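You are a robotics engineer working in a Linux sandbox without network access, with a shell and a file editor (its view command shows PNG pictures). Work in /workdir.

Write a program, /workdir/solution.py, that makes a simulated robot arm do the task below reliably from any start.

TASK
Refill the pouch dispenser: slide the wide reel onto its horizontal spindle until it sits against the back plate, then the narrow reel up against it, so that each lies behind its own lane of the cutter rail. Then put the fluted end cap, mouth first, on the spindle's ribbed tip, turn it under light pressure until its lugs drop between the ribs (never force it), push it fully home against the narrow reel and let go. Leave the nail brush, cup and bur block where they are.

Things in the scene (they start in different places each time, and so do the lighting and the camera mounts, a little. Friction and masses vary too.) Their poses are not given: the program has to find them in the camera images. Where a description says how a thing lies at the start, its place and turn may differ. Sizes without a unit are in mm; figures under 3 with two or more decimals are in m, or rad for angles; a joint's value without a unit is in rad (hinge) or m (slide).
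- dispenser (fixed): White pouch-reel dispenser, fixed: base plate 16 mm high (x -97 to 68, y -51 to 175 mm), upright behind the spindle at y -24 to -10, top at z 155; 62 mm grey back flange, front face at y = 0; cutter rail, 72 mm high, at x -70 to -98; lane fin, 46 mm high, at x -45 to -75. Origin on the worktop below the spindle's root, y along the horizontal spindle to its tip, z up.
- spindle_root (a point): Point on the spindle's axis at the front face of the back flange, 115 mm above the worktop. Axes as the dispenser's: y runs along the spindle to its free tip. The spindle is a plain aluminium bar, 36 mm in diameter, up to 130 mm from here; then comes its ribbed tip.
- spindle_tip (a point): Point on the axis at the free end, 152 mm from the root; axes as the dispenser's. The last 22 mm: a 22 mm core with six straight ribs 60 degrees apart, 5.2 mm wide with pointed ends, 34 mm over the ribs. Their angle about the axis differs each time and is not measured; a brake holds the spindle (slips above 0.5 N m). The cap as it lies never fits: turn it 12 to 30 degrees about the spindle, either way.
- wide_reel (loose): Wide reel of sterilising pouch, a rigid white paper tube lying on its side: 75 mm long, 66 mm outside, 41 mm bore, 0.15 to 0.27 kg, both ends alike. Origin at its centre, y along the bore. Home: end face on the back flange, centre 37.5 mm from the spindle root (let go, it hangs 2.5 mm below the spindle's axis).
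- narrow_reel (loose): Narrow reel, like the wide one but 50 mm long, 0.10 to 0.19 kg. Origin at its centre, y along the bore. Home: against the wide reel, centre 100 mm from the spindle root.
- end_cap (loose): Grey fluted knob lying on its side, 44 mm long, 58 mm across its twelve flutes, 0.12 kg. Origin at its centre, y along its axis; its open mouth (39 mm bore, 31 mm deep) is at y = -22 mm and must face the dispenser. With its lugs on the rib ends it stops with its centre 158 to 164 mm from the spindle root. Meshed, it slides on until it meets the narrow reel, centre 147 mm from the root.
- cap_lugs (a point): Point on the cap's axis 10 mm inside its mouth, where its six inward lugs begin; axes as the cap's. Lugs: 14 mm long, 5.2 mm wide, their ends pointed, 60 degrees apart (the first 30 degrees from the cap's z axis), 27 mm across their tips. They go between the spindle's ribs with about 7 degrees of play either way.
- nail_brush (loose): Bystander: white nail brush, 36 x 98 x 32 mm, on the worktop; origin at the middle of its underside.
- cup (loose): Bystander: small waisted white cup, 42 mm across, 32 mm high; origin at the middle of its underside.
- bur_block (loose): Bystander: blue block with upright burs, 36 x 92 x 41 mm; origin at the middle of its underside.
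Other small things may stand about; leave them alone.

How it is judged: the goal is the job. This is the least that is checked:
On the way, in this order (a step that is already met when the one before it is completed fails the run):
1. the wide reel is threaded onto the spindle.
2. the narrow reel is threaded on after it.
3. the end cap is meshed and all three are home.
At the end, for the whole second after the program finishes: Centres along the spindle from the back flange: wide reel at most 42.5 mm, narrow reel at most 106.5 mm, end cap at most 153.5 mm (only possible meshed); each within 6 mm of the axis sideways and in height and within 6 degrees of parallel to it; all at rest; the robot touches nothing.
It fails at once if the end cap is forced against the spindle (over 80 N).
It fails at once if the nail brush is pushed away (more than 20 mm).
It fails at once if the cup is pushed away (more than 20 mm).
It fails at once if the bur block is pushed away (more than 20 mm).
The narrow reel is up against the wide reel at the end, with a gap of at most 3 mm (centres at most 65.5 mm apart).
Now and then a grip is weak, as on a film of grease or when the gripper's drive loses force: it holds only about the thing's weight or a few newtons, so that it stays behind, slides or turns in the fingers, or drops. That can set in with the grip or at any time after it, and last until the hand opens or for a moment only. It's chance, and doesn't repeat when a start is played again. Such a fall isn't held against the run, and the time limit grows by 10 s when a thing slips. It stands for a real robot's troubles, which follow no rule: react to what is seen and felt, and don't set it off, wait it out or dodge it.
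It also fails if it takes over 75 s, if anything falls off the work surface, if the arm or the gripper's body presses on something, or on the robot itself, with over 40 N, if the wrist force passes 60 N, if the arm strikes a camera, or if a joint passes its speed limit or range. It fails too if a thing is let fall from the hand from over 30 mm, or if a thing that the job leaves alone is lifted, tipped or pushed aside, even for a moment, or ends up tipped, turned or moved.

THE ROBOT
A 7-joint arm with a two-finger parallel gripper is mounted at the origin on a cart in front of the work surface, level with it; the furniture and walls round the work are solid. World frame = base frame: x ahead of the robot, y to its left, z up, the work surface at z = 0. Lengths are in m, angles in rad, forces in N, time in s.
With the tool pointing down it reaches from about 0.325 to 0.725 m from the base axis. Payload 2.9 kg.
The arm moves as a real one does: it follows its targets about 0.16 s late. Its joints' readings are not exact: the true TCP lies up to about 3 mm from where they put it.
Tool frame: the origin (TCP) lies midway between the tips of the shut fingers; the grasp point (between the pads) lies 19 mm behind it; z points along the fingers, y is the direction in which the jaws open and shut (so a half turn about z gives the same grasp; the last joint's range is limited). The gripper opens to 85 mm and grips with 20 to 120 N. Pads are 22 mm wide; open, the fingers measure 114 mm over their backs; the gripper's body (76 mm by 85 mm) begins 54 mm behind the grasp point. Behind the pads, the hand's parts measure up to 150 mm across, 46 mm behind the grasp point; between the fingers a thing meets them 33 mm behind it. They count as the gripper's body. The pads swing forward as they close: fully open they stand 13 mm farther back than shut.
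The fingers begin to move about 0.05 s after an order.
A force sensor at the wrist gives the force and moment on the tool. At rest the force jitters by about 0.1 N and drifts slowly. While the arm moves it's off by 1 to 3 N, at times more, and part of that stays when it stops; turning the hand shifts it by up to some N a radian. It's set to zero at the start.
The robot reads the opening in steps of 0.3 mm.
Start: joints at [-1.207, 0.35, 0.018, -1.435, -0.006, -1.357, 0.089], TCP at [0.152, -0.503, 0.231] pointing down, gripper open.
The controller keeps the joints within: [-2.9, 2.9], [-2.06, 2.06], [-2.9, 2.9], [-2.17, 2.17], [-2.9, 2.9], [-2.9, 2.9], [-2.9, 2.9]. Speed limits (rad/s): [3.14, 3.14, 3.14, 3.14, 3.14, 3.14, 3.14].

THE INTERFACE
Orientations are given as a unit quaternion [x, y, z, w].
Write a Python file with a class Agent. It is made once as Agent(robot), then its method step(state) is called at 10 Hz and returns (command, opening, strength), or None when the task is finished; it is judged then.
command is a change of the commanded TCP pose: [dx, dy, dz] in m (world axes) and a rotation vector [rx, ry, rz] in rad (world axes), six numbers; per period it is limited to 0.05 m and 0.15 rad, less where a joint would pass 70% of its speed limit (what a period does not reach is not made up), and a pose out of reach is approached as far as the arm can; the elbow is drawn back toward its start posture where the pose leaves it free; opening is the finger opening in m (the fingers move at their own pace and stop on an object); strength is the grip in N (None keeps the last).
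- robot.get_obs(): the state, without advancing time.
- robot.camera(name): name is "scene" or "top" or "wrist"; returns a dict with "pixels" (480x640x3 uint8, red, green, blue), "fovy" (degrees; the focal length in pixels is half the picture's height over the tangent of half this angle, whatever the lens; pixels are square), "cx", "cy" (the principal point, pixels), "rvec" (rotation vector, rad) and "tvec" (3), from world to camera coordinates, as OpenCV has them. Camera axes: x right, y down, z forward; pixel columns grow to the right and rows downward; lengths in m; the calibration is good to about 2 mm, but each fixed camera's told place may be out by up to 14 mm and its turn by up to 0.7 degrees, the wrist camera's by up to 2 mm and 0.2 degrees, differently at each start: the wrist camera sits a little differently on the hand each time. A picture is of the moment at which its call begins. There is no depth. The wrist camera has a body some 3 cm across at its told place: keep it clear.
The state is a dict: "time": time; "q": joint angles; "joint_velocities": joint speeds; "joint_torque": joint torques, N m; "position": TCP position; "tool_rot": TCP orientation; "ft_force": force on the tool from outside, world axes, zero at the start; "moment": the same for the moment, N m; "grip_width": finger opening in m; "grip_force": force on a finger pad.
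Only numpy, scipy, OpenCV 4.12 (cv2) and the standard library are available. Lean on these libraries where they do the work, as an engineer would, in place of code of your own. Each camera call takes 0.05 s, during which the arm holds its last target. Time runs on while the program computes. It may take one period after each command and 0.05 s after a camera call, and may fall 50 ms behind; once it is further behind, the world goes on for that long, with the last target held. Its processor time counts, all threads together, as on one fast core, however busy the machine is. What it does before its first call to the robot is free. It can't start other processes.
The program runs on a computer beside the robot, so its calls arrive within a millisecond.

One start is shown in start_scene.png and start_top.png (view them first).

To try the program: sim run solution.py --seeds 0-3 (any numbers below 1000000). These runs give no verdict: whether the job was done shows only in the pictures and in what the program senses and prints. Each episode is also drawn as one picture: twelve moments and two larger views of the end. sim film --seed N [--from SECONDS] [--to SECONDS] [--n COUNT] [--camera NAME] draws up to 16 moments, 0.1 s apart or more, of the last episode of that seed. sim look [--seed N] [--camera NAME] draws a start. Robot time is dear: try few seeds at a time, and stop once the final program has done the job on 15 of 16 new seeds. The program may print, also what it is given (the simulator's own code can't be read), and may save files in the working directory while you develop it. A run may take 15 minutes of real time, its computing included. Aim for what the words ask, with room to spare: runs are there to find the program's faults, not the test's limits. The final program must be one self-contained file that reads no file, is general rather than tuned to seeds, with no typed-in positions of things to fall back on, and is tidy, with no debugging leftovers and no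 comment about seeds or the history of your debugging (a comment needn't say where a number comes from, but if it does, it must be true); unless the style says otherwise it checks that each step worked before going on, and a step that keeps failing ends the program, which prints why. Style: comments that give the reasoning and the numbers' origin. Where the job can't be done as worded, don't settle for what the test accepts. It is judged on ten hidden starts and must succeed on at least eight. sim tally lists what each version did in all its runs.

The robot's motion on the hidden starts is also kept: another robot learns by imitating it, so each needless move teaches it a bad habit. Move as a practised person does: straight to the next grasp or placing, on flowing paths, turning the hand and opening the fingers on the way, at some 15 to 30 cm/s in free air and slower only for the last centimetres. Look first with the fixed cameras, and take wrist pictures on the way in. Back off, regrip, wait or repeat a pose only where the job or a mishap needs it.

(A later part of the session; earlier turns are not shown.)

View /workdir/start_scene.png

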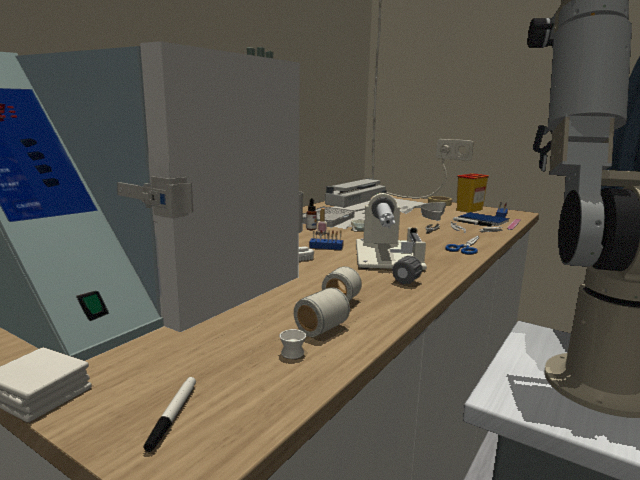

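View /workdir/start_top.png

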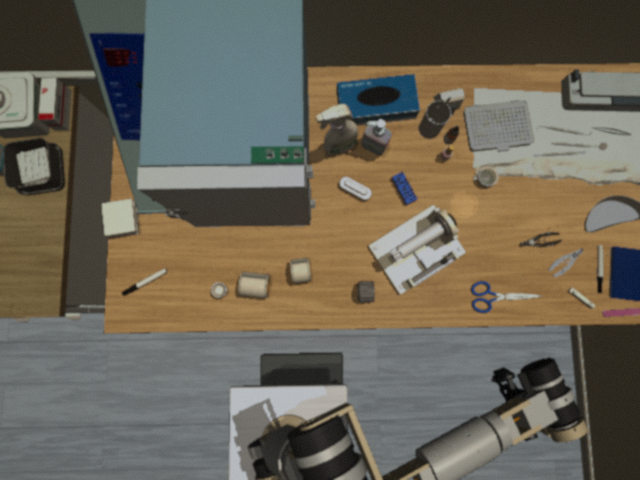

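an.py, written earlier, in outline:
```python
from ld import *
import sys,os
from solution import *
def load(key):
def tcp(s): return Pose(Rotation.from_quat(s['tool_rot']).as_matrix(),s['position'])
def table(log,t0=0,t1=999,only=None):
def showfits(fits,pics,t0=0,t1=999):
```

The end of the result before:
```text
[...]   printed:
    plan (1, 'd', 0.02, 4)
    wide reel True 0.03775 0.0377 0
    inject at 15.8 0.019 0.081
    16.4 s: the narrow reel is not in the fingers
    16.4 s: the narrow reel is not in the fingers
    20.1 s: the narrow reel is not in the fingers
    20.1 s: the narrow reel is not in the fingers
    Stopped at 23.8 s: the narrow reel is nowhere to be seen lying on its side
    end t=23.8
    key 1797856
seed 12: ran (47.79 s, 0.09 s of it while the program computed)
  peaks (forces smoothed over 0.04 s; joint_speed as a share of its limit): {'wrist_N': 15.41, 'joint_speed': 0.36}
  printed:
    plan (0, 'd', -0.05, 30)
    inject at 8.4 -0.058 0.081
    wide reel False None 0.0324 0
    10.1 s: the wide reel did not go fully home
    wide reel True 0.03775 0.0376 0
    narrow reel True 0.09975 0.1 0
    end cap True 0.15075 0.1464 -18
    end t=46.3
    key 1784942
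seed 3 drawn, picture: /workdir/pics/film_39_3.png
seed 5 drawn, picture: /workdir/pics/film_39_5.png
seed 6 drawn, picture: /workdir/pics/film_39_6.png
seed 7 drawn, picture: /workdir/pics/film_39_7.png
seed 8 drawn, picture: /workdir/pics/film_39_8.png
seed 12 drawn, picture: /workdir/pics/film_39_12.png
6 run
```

```bash
cd /workdir; python3 - <<'E'
from an import *
allp=[]
for k,t0 in((1803141,24.7),(1763872,12.8),(1743537,21.6),(1797856,15.7)):
    log,fits,pics=load(k)
    I=[i for i,p in enumerate(pics) if p['state']['time']>t0]
    print(k,[(i,pics[i]['phase'][5:25]) for i in I][:30])
    sel=[I[j] for j in np.linspace(1,min(len(I)-4,22),8).astype(int)]+[len(pics)-2,len(pics)-1]
    sheet(pics,fits,sel,name='s%d'%k,c=5,sc=.62);allp.append(cv2.imread('pics/s%d.png'%k))
cv2.imwrite('pics/a.png',np.vstack(allp[:2]));cv2.imwrite('pics/b.png',np.vstack(allp[2:]))
log,fits,pics=load(1784942);table(log,10,30,['recover','regrip','thread'])
E
```

View /workdir/pics/a.png

View /workdir/pics/b.png

```text
1803141 [(74, 'recover/sight_thread'), (75, 'recover/sight_thread'), (76, 'recover/sight_thread'), (77, 'recover/sight_thread'), (78, 'recover/sight_thread'), (79, ''), (80, ''), (81, '')]
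1763872 [(33, 'carry/travel/watch/w'), (34, 'carry/travel/watch/w'), (35, 'carry/travel/watch/w'), (36, 'carry/travel/watch/w'), (37, 'carry/travel/watch/w'), (38, 'recover/wrist_look'), (39, 'recover/wrist_look'), (40, 'recover'), (41, ''), (42, ''), (43, '')]
1743537 [(61, 'carry/travel/watch/w'), (62, 'carry/travel/watch/w'), (63, 'recover/wrist_look'), (64, 'recover/wrist_look'), (65, 'pick/travel/watch/wr'), (66, 'pick/travel/watch/wr'), (67, 'pick/travel/watch/wr'), (68, 'pick/travel/watch/wr'), (69, 'pick/travel/watch/wr'), (70, 'pick/travel/watch/wr'), (71, 'pick/travel/watch/wr'), (72, 'pick/travel/watch/wr'), (73, 'pick/travel/watch/wr'), (74, 'recover/wrist_look'), (75, 'recover/wrist_look'), (76, 'pick/travel/watch/wr'), (77, 'pick/travel/watch/wr'), (78, 'pick/travel/watch/wr'), (79, 'pick/travel/watch/wr'), (80, 'pick/travel/watch/wr'), (81, 'pick/travel/watch/wr'), (82, 'pick/travel/watch/wr'), (83, 'pick/travel/watch/wr'), (84, 'pick/travel/watch/wr'), (85, 'recover/wrist_look'), (86, 'recover/wrist_look'), (87, 'pick/travel/watch/wr'), (88, 'pick/travel/watch/wr'), (89, 'pick/travel/watch/wr'), (90, 'pick/travel/watch/wr')]
1797856 [(51, 'carry/travel/watch/w'), (52, 'recover/sight_thread'), (53, 'recover/wrist_look'), (54, 'recover/sight_thread'), (55, 'recover/sight_thread'), (56, 'recover/wrist_look'), (57, 'recover/sight_thread'), (58, 'recover/wrist_look'), (59, 'recover'), (60, ''), (61, ''), (62, '')]
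10.14 load/recover/back_off  p   -0.7   31.9  115.9 cmd   35.5 off -0.4  0.7 roll   0.0 F   0.4   0.0   2.2 w 68.0 g 0 cpu 15 
10.24 load/recover/back_off  p   -0.8   31.5  115.9 cmd   40.5 off -0.4  0.8 roll   0.0 F   0.5   0.0   2.2 w 68.0 g 0 cpu 0 
10.34 load/recover/back_off  p   -0.8   32.1  114.5 cmd   45.5 off -0.4  0.8 roll   0.0 F   0.8  -1.0   2.6 w 68.0 g 0 cpu 0 
10.44 load/recover/back_off  p   -1.0   37.4  112.7 cmd   50.5 off -0.4  0.8 roll   0.0 F   0.5   0.1   2.2 w 68.0 g 0 cpu 0 
10.54 load/recover/back_off  p   -0.7   42.5  113.9 cmd   55.5 off -0.4  0.9 roll   0.0 F   0.2   0.2   2.7 w 68.0 g 0 cpu 0 
10.64 load/recover/back_off  p   -0.7   47.8  115.0 cmd   60.5 off -0.4  1.0 roll   0.0 F   0.2  -0.0   2.5 w 68.0 g 0 cpu 0 
10.74 load/recover/back_off  p   -0.6   53.1  115.7 cmd   65.5 off -0.4  1.0 roll   0.0 F  -0.5  -0.5   2.4 w 68.0 g 0 cpu 0 
10.84 load/recover/back_off  p   -0.5   58.2  116.1 cmd   70.5 off -0.4  1.0 roll   0.0 F   0.3  -0.3   2.3 w 68.0 g 0 cpu 0 
10.94 load/recover/back_off  p   -0.5   63.4  116.3 cmd   75.5 off -0.4  1.1 roll   0.0 F   0.0   0.2   2.3 w 68.0 g 0 cpu 0 
11.04 load/recover/back_off  p   -0.6   68.4  116.4 cmd   80.5 off -0.4  1.1 roll   0.0 F   0.4   0.1   2.5 w 68.0 g 0 cpu 0 
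11.14 load/recover/back_off  p   -0.6   73.4  116.5 cmd   85.5 off -0.4  1.2 roll   0.0 F   0.4  -0.2   2.4 w 68.0 g 0 cpu 0 
11.24 load/recover/back_off  p   -0.6   78.5  116.5 cmd   90.5 off -0.4  1.2 roll   0.0 F   0.2  -0.2   2.5 w 68.0 g 0 cpu 0 
11.34 load/recover/back_off  p   -0.6   83.5  116.5 cmd   95.5 off -0.4  1.3 roll   0.0 F   0.1   0.2   2.2 w 68.0 g 0 cpu 0 
11.44 load/recover/back_off  p   -0.6   88.5  116.6 cmd  100.5 off -0.4  1.3 roll   0.0 F   0.0  -0.1   2.6 w 68.0 g 0 cpu 0 
11.54 load/recover/back_off  p   -0.6   93.5  116.7 cmd  105.5 off -0.4  1.4 roll   0.0 F   0.5  -0.1   2.7 w 68.0 g 0 cpu 0 
11.64 load/recover/back_off  p   -0.3   97.6  117.2 cmd  110.5 off -0.4  1.4 roll   0.0 F   1.1  -2.7   2.0 w 65.0 g 28 cpu 0 
11.74 load/recover/back_off  p   -0.7  102.6  117.1 cmd  115.5 off -0.4  1.5 roll   0.0 F   1.0  -1.3   2.7 w 65.0 g 28 cpu 0 
11.84 load/recover/back_off  p   -0.7  107.9  117.0 cmd  120.5 off -0.4  1.5 roll   0.0 F   0.4  -2.0   2.8 w 65.0 g 28 cpu 0 
11.94 load/recover/back_off  p   -0.8  113.0  117.1 cmd  125.5 off -0.4  1.6 roll   0.0 F   1.0  -1.7   3.2 w 65.0 g 28 cpu 0 
12.04 load/recover/back_off  p   -0.8  118.1  117.0 cmd  130.5 off -0.4  1.7 roll   0.0 F   0.8  -2.3   2.8 w 65.0 g 28 cpu 0 
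12.14 load/recover/back_off  p   -0.8  123.2  117.0 cmd  135.5 off -0.4  1.8 roll   0.0 F   0.8  -2.1   3.2 w 65.0 g 28 cpu 0 
12.24 load/recover/back_off  p   -0.8  128.4  117.1 cmd  140.5 off -0.4  1.8 roll   0.0 F   0.4  -1.9   2.8 w 65.0 g 28 cpu 0 
12.34 load/recover/back_off  p   -0.8  133.5  117.0 cmd  145.5 off -0.4  1.9 roll   0.0 F   0.7  -1.7   2.3 w 65.0 g 28 cpu 0 
12.44 load/recover/back_off  p   -0.8  138.6  117.0 cmd  150.5 off -0.4  1.9 roll   0.0 F   0.4  -1.4   2.1 w 65.0 g 28 cpu 0 
12.54 load/recover/back_off  p   -0.8  144.2  116.7 cmd  155.5 off -0.4  1.9 roll   0.0 F   0.6   0.3   0.5 w 65.0 g 28 cpu 0 
12.64 load/recover/back_off  p   -0.6  149.6  116.3 cmd  160.5 off -0.4  1.9 roll   0.0 F   0.4   0.4  -0.3 w 65.0 g 28 cpu 0 
12.74 load/recover/back_off  p   -0.6  154.2  116.6 cmd  165.5 off -0.4  1.9 roll   0.0 F   0.2   0.6   0.1 w 65.0 g 28 cpu 0 
12.84 load/recover/back_off  p   -0.6  158.9  116.9 cmd  170.5 off -0.4  1.9 roll   0.0 F   0.1   0.3   0.3 w 65.0 g 28 cpu 0 
12.94 load/recover/back_off  p   -0.6  163.7  117.1 cmd  175.5 off -0.4  1.9 roll   0.0 F   0.2   0.4  -0.1 w 65.0 g 28 cpu 0 
13.04 load/recover/back_off  p   -0.6  168.6  117.2 cmd  180.5 off -0.4  1.9 roll   0.0 F   0.6   0.0   0.1 w 65.0 g 28 cpu 0 
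13.14 load/recover/back_off  p   -0.6  173.6  117.2 cmd  185.5 off -0.4  1.9 roll   0.0 F   0.1   0.6  -0.1 w 65.0 g 28 cpu 1 
13.24 load/recover/back_off  p   -0.6  178.5  117.2 cmd  190.5 off -0.4  1.9 roll   0.0 F   0.3  -0.3   0.1 w 65.0 g 28 cpu 0 
13.34 load/recover/back_off  p   -0.6  183.5  117.3 cmd  195.5 off -0.4  1.9 roll   0.0 F   0.6   0.3  -0.2 w 65.0 g 28 cpu 0 
13.44 load/recover/back_off  p   -0.6  188.5  117.2 cmd  200.5 off -0.4  1.9 roll   0.0 F   0.4   0.1  -0.1 w 65.0 g 28 cpu 0 
13.54 load/recover/back_off  p   -0.6  193.5  117.3 cmd  205.5 off -0.4  1.9 roll   0.0 F  -0.3  -0.1   0.0 w 65.0 g 28 cpu 0 
13.64 load/recover/back_off  p   -0.7  198.5  117.2 cmd  210.5 off -0.4  1.9 roll   0.0 F   0.1   0.1  -0.2 w 65.0 g 28 cpu 0 
13.74 load/recover/back_off  p   -0.7  203.5  117.3 cmd  215.5 off -0.4  1.9 roll   0.0 F   0.1  -0.4   0.3 w 65.0 g 28 cpu 0 
13.84 ecover/set_down/travel p   -0.6  208.5  117.3 cmd  215.5 off -0.4  1.9 roll   0.0 F   0.2   0.0   0.4 w 65.0 g 28 cpu 0 
13.94 ecover/set_down/travel p   -0.3  213.6  117.4 cmd  215.5 off -0.4  1.9 roll   0.0 F  -0.0  -0.0   0.2 w 65.0 g 28 cpu 1 
14.04 ecover/set_down/travel p    2.9  220.3  117.7 cmd  215.5 off -0.4  1.9 roll   0.0 F   0.4  -0.4  -0.1 w 65.0 g 28 cpu 0 
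14.14 ecover/set_down/travel p    9.3  229.9  118.3 cmd  215.5 off -0.4  1.9 roll   0.0 F   0.6  -0.2   0.0 w 65.0 g 28 cpu 0 
14.24 ecover/set_down/travel p   17.6  241.8  119.1 cmd  215.5 off -0.4  1.9 roll   0.0 F   1.0  -1.0  -0.3 w 65.0 g 28 cpu 0 
14.34 ecover/set_down/travel p   26.7  254.9  120.0 cmd  215.5 off -0.4  1.9 roll   0.0 F  -0.2  -0.5  -0.1 w 65.0 g 28 cpu 0 
14.44 ecover/set_down/travel p   36.0  268.2  120.9 cmd  215.5 off -0.4  1.9 roll   0.0 F   0.3   0.1  -0.5 w 65.0 g 28 cpu 0 
14.54 ecover/set_down/travel p   45.4  281.6  121.7 cmd  215.5 off -0.4  1.9 roll   0.0 F   0.5   0.4  -0.4 w 65.0 g 28 cpu 0 
14.64 ecover/set_down/travel p   54.8  295.1  122.4 cmd  215.5 off -0.4  1.9 roll   0.0 F   0.6   0.7   0.1 w 65.0 g 28 cpu 0 
14.74 ecover/set_down/travel p   64.2  308.6  123.0 cmd  215.5 off -0.4  1.9 roll   0.0 F   0.8   0.4   0.2 w 65.0 g 28 cpu 0 
14.84 ecover/set_down/travel p   73.5  322.1  123.5 cmd  215.5 off -0.4  1.9 roll   0.0 F   0.3   0.2   0.4 w 65.0 g 28 cpu 0 
14.94 ecover/set_down/travel p   82.8  335.5  123.9 cmd  215.5 off -0.4  1.9 roll   0.0 F   0.2  -0.6  -0.2 w 65.0 g 28 cpu 0 
15.04 ecover/set_down/travel p   92.0  348.7  124.1 cmd  215.5 off -0.4  1.9 roll   0.0 F   0.0  -0.3  -0.3 w 65.0 g 28 cpu 0 
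15.14 ecover/set_down/travel p  100.7  362.1  124.1 cmd  215.5 off -0.4  1.9 roll   0.0 F  -0.0   0.9   0.2 w 65.0 g 28 cpu 0 
15.24 ecover/set_down/travel p  108.8  375.7  124.1 cmd  215.5 off -0.4  1.9 roll   0.0 F   0.4   0.2  -0.2 w 65.0 g 28 cpu 0 
15.34 ecover/set_down/travel p  116.4  389.3  124.1 cmd  215.5 off -0.4  1.9 roll   0.0 F  -0.0   0.6  -0.5 w 65.0 g 28 cpu 0 
15.44 ecover/set_down/travel p  125.0  402.9  123.6 cmd  215.5 off -0.4  1.9 roll   0.0 F   0.8   0.8  -0.7 w 65.0 g 28 cpu 0 
15.54 ecover/set_down/travel p  134.3  416.2  122.0 cmd  215.5 off -0.4  1.9 roll   0.0 F   0.4  -0.1   0.1 w 65.0 g 28 cpu 1 
15.64 ecover/set_down/travel p  142.7  429.0  119.2 cmd  215.5 off -0.4  1.9 roll   0.0 F   0.1  -0.2   1.0 w 65.0 g 28 cpu 1 
15.74 ecover/set_down/travel p  148.9  438.6  115.1 cmd  215.5 off -0.4  1.9 roll   0.0 F   0.7   1.3  -0.1 w 65.0 g 28 cpu 0 
15.84 ecover/set_down/travel p  152.8  440.9  109.3 cmd  215.5 off -0.4  1.9 roll   0.0 F  -0.3   1.1   0.1 w 65.0 g 28 cpu 0 
15.94 ecover/set_down/travel p  157.1  440.2  100.8 cmd  215.5 off -0.4  1.9 roll   0.0 F   0.5  -0.2   1.5 w 65.0 g 28 cpu 0 
16.04 ecover/set_down/travel p  157.6  440.0   86.8 cmd  215.5 off -0.4  1.9 roll   0.0 F   0.5  -0.2   0.1 w 65.0 g 28 cpu 0 
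16.14 ecover/set_down/travel p  157.0  440.3   73.2 cmd  215.5 off -0.4  1.9 roll   0.0 F   0.2  -0.1  -0.2 w 65.0 g 28 cpu 0 
16.24 ecover/set_down/travel p  156.6  440.4   62.0 cmd  215.5 off -0.4  1.9 roll   0.0 F   0.4   0.4  -0.0 w 65.0 g 28 cpu 0 
16.34 load/recover/set_down  p  155.7  439.8   54.6 cmd  215.5 off -0.4  1.9 roll   0.0 F   0.5   0.2  -0.1 w 65.0 g 28 cpu 0 
16.44 load/recover/set_down  p  155.5  439.2   51.0 cmd  215.5 off -0.4  1.9 roll   0.0 F   0.4   0.1  -0.0 w 65.0 g 28 cpu 0 
16.54 load/recover/set_down  p  155.4  439.3   48.0 cmd  215.5 off -0.4  1.9 roll   0.0 F   0.4   0.5   0.2 w 65.0 g 28 cpu 0 
16.64 load/recover/set_down  p  155.2  439.4   44.9 cmd  215.5 off -0.4  1.9 roll   0.0 F   0.5   0.5   0.1 w 65.0 g 28 cpu 0 
16.74 load/recover/set_down  p  155.0  439.4   42.0 cmd  215.5 off -0.4  1.9 roll   0.0 F   0.4   0.1  -0.1 w 65.0 g 28 cpu 0 
16.84 load/recover/set_down  p  155.0  439.5   40.1 cmd  215.5 off -0.4  1.9 roll   0.0 F   0.3   0.1   0.2 w 65.0 g 28 cpu 0 
16.94 load/recover/set_down  p  155.0  439.4   38.8 cmd  215.5 off -0.4  1.9 roll   0.0 F   0.4   0.2   0.1 w 65.0 g 28 cpu 0 
17.04 et_down/open_hand/wait p  153.9  437.6   27.4 cmd  215.5 off -0.4  1.9 roll   0.0 F  -0.0   0.1   4.3 w 65.0 g 29 cpu 0 
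17.14 et_down/open_hand/wait p  154.1  437.7   26.8 cmd  215.5 off -0.4  1.9 roll   0.0 F   0.2   0.1   1.8 w 70.7 g 0 cpu 0 
17.29 load/recover/travel    p  154.2  437.8   27.0 cmd    0.0 off -0.4  1.9 roll   0.0 F   0.3  -0.0   2.4 w 84.9 g 0 cpu 12 
17.39 load/recover/travel    p  153.9  437.9   27.0 cmd    0.0 off -0.4  1.9 roll   0.0 F   0.3   0.1   2.5 w 84.9 g 0 cpu 0 
17.49 load/recover/travel    p  150.6  438.8   30.8 cmd    0.0 off -0.4  1.9 roll   0.0 F  -0.5   0.4   1.5 w 84.9 g 0 cpu 0 
17.59 load/recover/travel    p  149.6  438.9   42.5 cmd    0.0 off -0.4  1.9 roll   0.0 F   0.6   0.7   1.8 w 84.9 g 0 cpu 0 
17.69 load/recover/travel    p  151.0  438.6   58.6 cmd    0.0 off -0.4  1.9 roll   0.0 F   0.1   0.1   2.2 w 84.9 g 0 cpu 0 
17.79 load/recover/travel    p  151.3  438.8   78.4 cmd    0.0 off -0.4  1.9 roll   0.0 F  -0.8   0.1   1.8 w 84.9 g 0 cpu 0 
17.89 load/recover/travel    p  151.9  439.1  101.7 cmd    0.0 off -0.4  1.9 roll   0.0 F   0.2  -0.0   2.7 w 84.9 g 0 cpu 1 
17.99 load/recover/travel    p  152.3  439.4  126.5 cmd    0.0 off -0.4  1.9 roll   0.0 F   0.8  -0.4   3.8 w 84.9 g 0 cpu 0 
18.09 load/recover/travel    p  152.4  439.3  150.0 cmd    0.0 off -0.4  1.9 roll   0.0 F  -0.1   0.2   2.4 w 84.9 g 0 cpu 0 
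18.19 load/recover/travel    p  152.2  438.9  170.7 cmd    0.0 off -0.4  1.9 roll   0.0 F   0.6   0.1   2.6 w 84.9 g 0 cpu 0 
18.29 load/recover/travel    p  151.9  438.7  187.7 cmd    0.0 off -0.4  1.9 roll   0.0 F   0.8   0.3   2.4 w 84.9 g 0 cpu 0 
18.39 load/recover/travel    p  151.8  438.7  200.8 cmd    0.0 off -0.4  1.9 roll   0.0 F   0.4   0.0   2.9 w 84.9 g 0 cpu 0 
18.49 load/recover/travel    p  152.5  438.9  210.6 cmd    0.0 off -0.4  1.9 roll   0.0 F   0.3   0.7   2.6 w 84.9 g 0 cpu 0 
18.69 load/recover/travel    p  153.3  438.8  219.0 cmd    0.0 off -0.4  1.9 roll   0.0 F   0.4  -0.1   2.9 w 84.9 g 0 cpu 17 
18.79 load/recover/travel    p  153.0  438.3  220.1 cmd    0.0 off -0.4  1.9 roll   0.0 F   0.7   0.7   2.3 w 84.9 g 0 cpu 1 
18.89 load/recover/travel    p  151.1  433.9  221.7 cmd    0.0 off -0.4  1.9 roll   0.0 F   0.5   0.9   2.4 w 84.9 g 0 cpu 0 
18.99 load/recover/travel    p  146.1  424.1  223.3 cmd    0.0 off -0.4  1.9 roll   0.0 F   1.0   0.6   2.5 w 84.9 g 0 cpu 0 
19.09 load/recover/travel    p  136.0  412.8  222.8 cmd    0.0 off -0.4  1.9 roll   0.0 F  -0.0   0.7   2.8 w 84.9 g 0 cpu 0 
19.19 load/recover/travel    p  124.4  399.0  222.1 cmd    0.0 off -0.4  1.9 roll   0.0 F   0.4   1.3   2.1 w 84.9 g 0 cpu 0 
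19.29 load/recover/travel    p  111.1  382.4  221.8 cmd    0.0 off -0.4  1.9 roll   0.0 F   0.6   0.2   2.3 w 84.9 g 0 cpu 0 
19.39 load/recover/travel    p   97.0  364.8  221.6 cmd    0.0 off -0.4  1.9 roll   0.0 F   0.6  -0.4   3.1 w 84.9 g 0 cpu 0 
19.49 load/recover/travel    p   82.8  346.9  221.6 cmd    0.0 off -0.4  1.9 roll   0.0 F   0.4   0.6   2.6 w 84.9 g 0 cpu 0 
19.59 load/recover/travel    p   68.3  328.9  221.9 cmd    0.0 off -0.4  1.9 roll   0.0 F   0.8   0.1   2.3 w 84.9 g 0 cpu 0 
19.69 load/recover/travel    p   52.9  311.6  222.4 cmd    0.0 off -0.4  1.9 roll   0.0 F   0.5  -0.1   2.8 w 84.9 g 0 cpu 0 
19.79 load/recover/travel    p   37.2  294.5  222.0 cmd    0.0 off -0.4  1.9 roll   0.0 F  -0.4  -0.7   2.2 w 84.9 g 0 cpu 0 
19.89 load/recover/travel    p   23.2  276.5  222.1 cmd    0.0 off -0.4  1.9 roll   0.0 F   0.3  -0.0   1.8 w 84.9 g 0 cpu 0 
19.99 load/recover/travel    p    9.7  259.0  222.1 cmd    0.0 off -0.4  1.9 roll   0.0 F   0.7  -0.3   2.8 w 84.9 g 0 cpu 1 
20.09 load/recover/travel    p   -3.7  242.9  222.1 cmd    0.0 off -0.4  1.9 roll   0.0 F   0.3   0.9   2.6 w 84.9 g 0 cpu 1 
20.19 load/recover/travel    p  -16.6  228.3  222.2 cmd    0.0 off -0.4  1.9 roll   0.0 F  -0.6  -0.7   2.8 w 84.9 g 0 cpu 0 
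20.29 load/recover/travel    p  -22.7  219.3  222.1 cmd    0.0 off -0.4  1.9 roll   0.0 F   0.5   0.2   2.7 w 84.9 g 0 cpu 0 
20.39 load/recover/travel    p  -27.4  212.1  221.8 cmd    0.0 off -0.4  1.9 roll   0.0 F   0.6   0.4   2.7 w 84.9 g 0 cpu 0 
27.09 load/thread/push       p   -2.0  210.2  115.7 cmd  194.5 off -0.4  0.0 roll   0.0 F   0.0   0.0   0.0 w 65.3 g 31 cpu 0 
27.19 load/thread/push       p   -1.1  203.8  115.5 cmd  189.5 off -0.4  0.0 roll   0.0 F  -0.8  -0.1   0.4 w 65.3 g 31 cpu 0 
27.29 load/thread/push       p   -0.8  198.2  115.3 cmd  184.5 off -0.4  0.0 roll   0.0 F  -0.6  -0.4   0.1 w 65.3 g 31 cpu 0 
27.39 load/thread/push       p   -0.4  193.1  115.3 cmd  179.5 off -0.4  0.0 roll   0.0 F  -0.1  -0.1  -0.1 w 65.3 g 31 cpu 0 
27.49 load/thread/push       p   -0.2  188.2  115.2 cmd  174.5 off -0.4  0.0 roll   0.0 F  -0.6   0.0   0.1 w 65.3 g 31 cpu 0 
27.59 load/thread/push       p   -0.0  183.3  115.1 cmd  169.5 off -0.4  0.0 roll   0.0 F  -1.1   0.3   0.0 w 65.3 g 31 cpu 0 
27.69 load/thread/push       p   -0.1  178.2  115.2 cmd  164.5 off -0.4  0.0 roll   0.0 F  -0.9   0.1   0.1 w 65.3 g 31 cpu 0 
27.79 load/thread/push       p   -0.4  173.0  115.2 cmd  157.5 off -0.4  0.0 roll   0.0 F  -0.7   0.0   0.0 w 65.3 g 31 cpu 0 
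27.89 load/thread/push       p   -0.4  167.7  115.2 cmd  148.5 off -0.4  0.0 roll   0.0 F  -1.3  -0.1   0.1 w 65.3 g 31 cpu 0 
27.99 load/thread/push       p   -0.2  161.5  115.3 cmd  137.5 off -0.4  0.0 roll   0.0 F  -0.7  -0.2   0.1 w 65.3 g 31 cpu 0 
28.09 load/thread/push       p    0.5  154.3  115.3 cmd  126.5 off -0.4  0.0 roll   0.0 F  -0.8   0.3  -0.1 w 65.3 g 31 cpu 1 
28.19 load/thread/push       p    2.1  145.3  115.3 cmd  115.5 off -0.4  0.0 roll   0.0 F  -0.8   0.3  -0.2 w 65.3 g 31 cpu 0 
28.29 load/thread/push       p    2.1  134.6  115.0 cmd  104.5 off -0.4  0.0 roll   0.0 F  -0.3  -0.8   0.4 w 65.3 g 31 cpu 0 
28.39 load/thread/push       p    1.1  122.6  115.3 cmd   93.5 off -0.4  0.0 roll   0.0 F  -0.4  -0.3   0.3 w 65.3 g 31 cpu 0 
28.49 load/thread/push       p    0.6  111.4  115.3 cmd   82.5 off -0.4  0.0 roll   0.0 F  -0.7   0.0   0.1 w 65.3 g 31 cpu 1 
28.59 load/thread/push       p    0.5  100.4  115.2 cmd   71.7 off -0.4  0.0 roll   0.0 F   0.1  -0.3  -0.1 w 65.3 g 31 cpu 1 
28.69 load/thread/push       p    0.5   89.4  115.2 cmd   62.4 off -0.4  0.0 roll   0.0 F  -0.4   0.5  -0.4 w 65.3 g 31 cpu 0 
28.79 load/thread/push       p    0.5   78.7  115.1 cmd   54.5 off -0.4  0.0 roll   0.0 F  -0.2  -0.2   0.3 w 65.3 g 31 cpu 0 
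28.89 load/thread/push       p    0.3   68.8  115.0 cmd   48.2 off -0.4  0.0 roll   0.0 F  -0.8   0.2   0.3 w 65.3 g 31 cpu 0 
28.99 load/thread/push       p   -0.2   60.0  115.0 cmd   43.3 off -0.4  0.0 roll   0.0 F  -0.8  -0.5   0.1 w 65.3 g 31 cpu 0 
29.09 load/thread/push       p   -1.1   52.5  115.1 cmd   39.9 off -0.4  0.0 roll   0.0 F  -0.3  -0.2  -0.1 w 65.3 g 31 cpu 0 
29.19 load/thread/push       p   -2.2   46.3  115.1 cmd   38.0 off -0.4  0.0 roll   0.0 F   0.5   0.6  -0.1 w 65.3 g 31 cpu 1 
29.29 load/thread/push       p   -2.1   42.2  115.1 cmd   36.8 off -0.4  0.0 roll   0.0 F  -0.2  -0.5   0.1 w 65.3 g 31 cpu 0 
29.39 load/thread/push       p   -2.0   39.5  115.3 cmd   35.6 off -0.4  0.0 roll   0.0 F  -0.8   0.1   0.3 w 65.3 g 31 cpu 0 
29.49 load/thread/push       p   -1.9   37.7  115.3 cmd   34.4 off -0.4  0.0 roll   0.0 F  -0.8  -0.2  -0.0 w 65.3 g 31 cpu 0 
29.59 load/thread/push       p   -1.7   37.7  115.2 cmd   33.2 off -0.5  0.0 roll   0.0 F  -2.3   4.0   2.1 w 65.3 g 31 cpu 0
```

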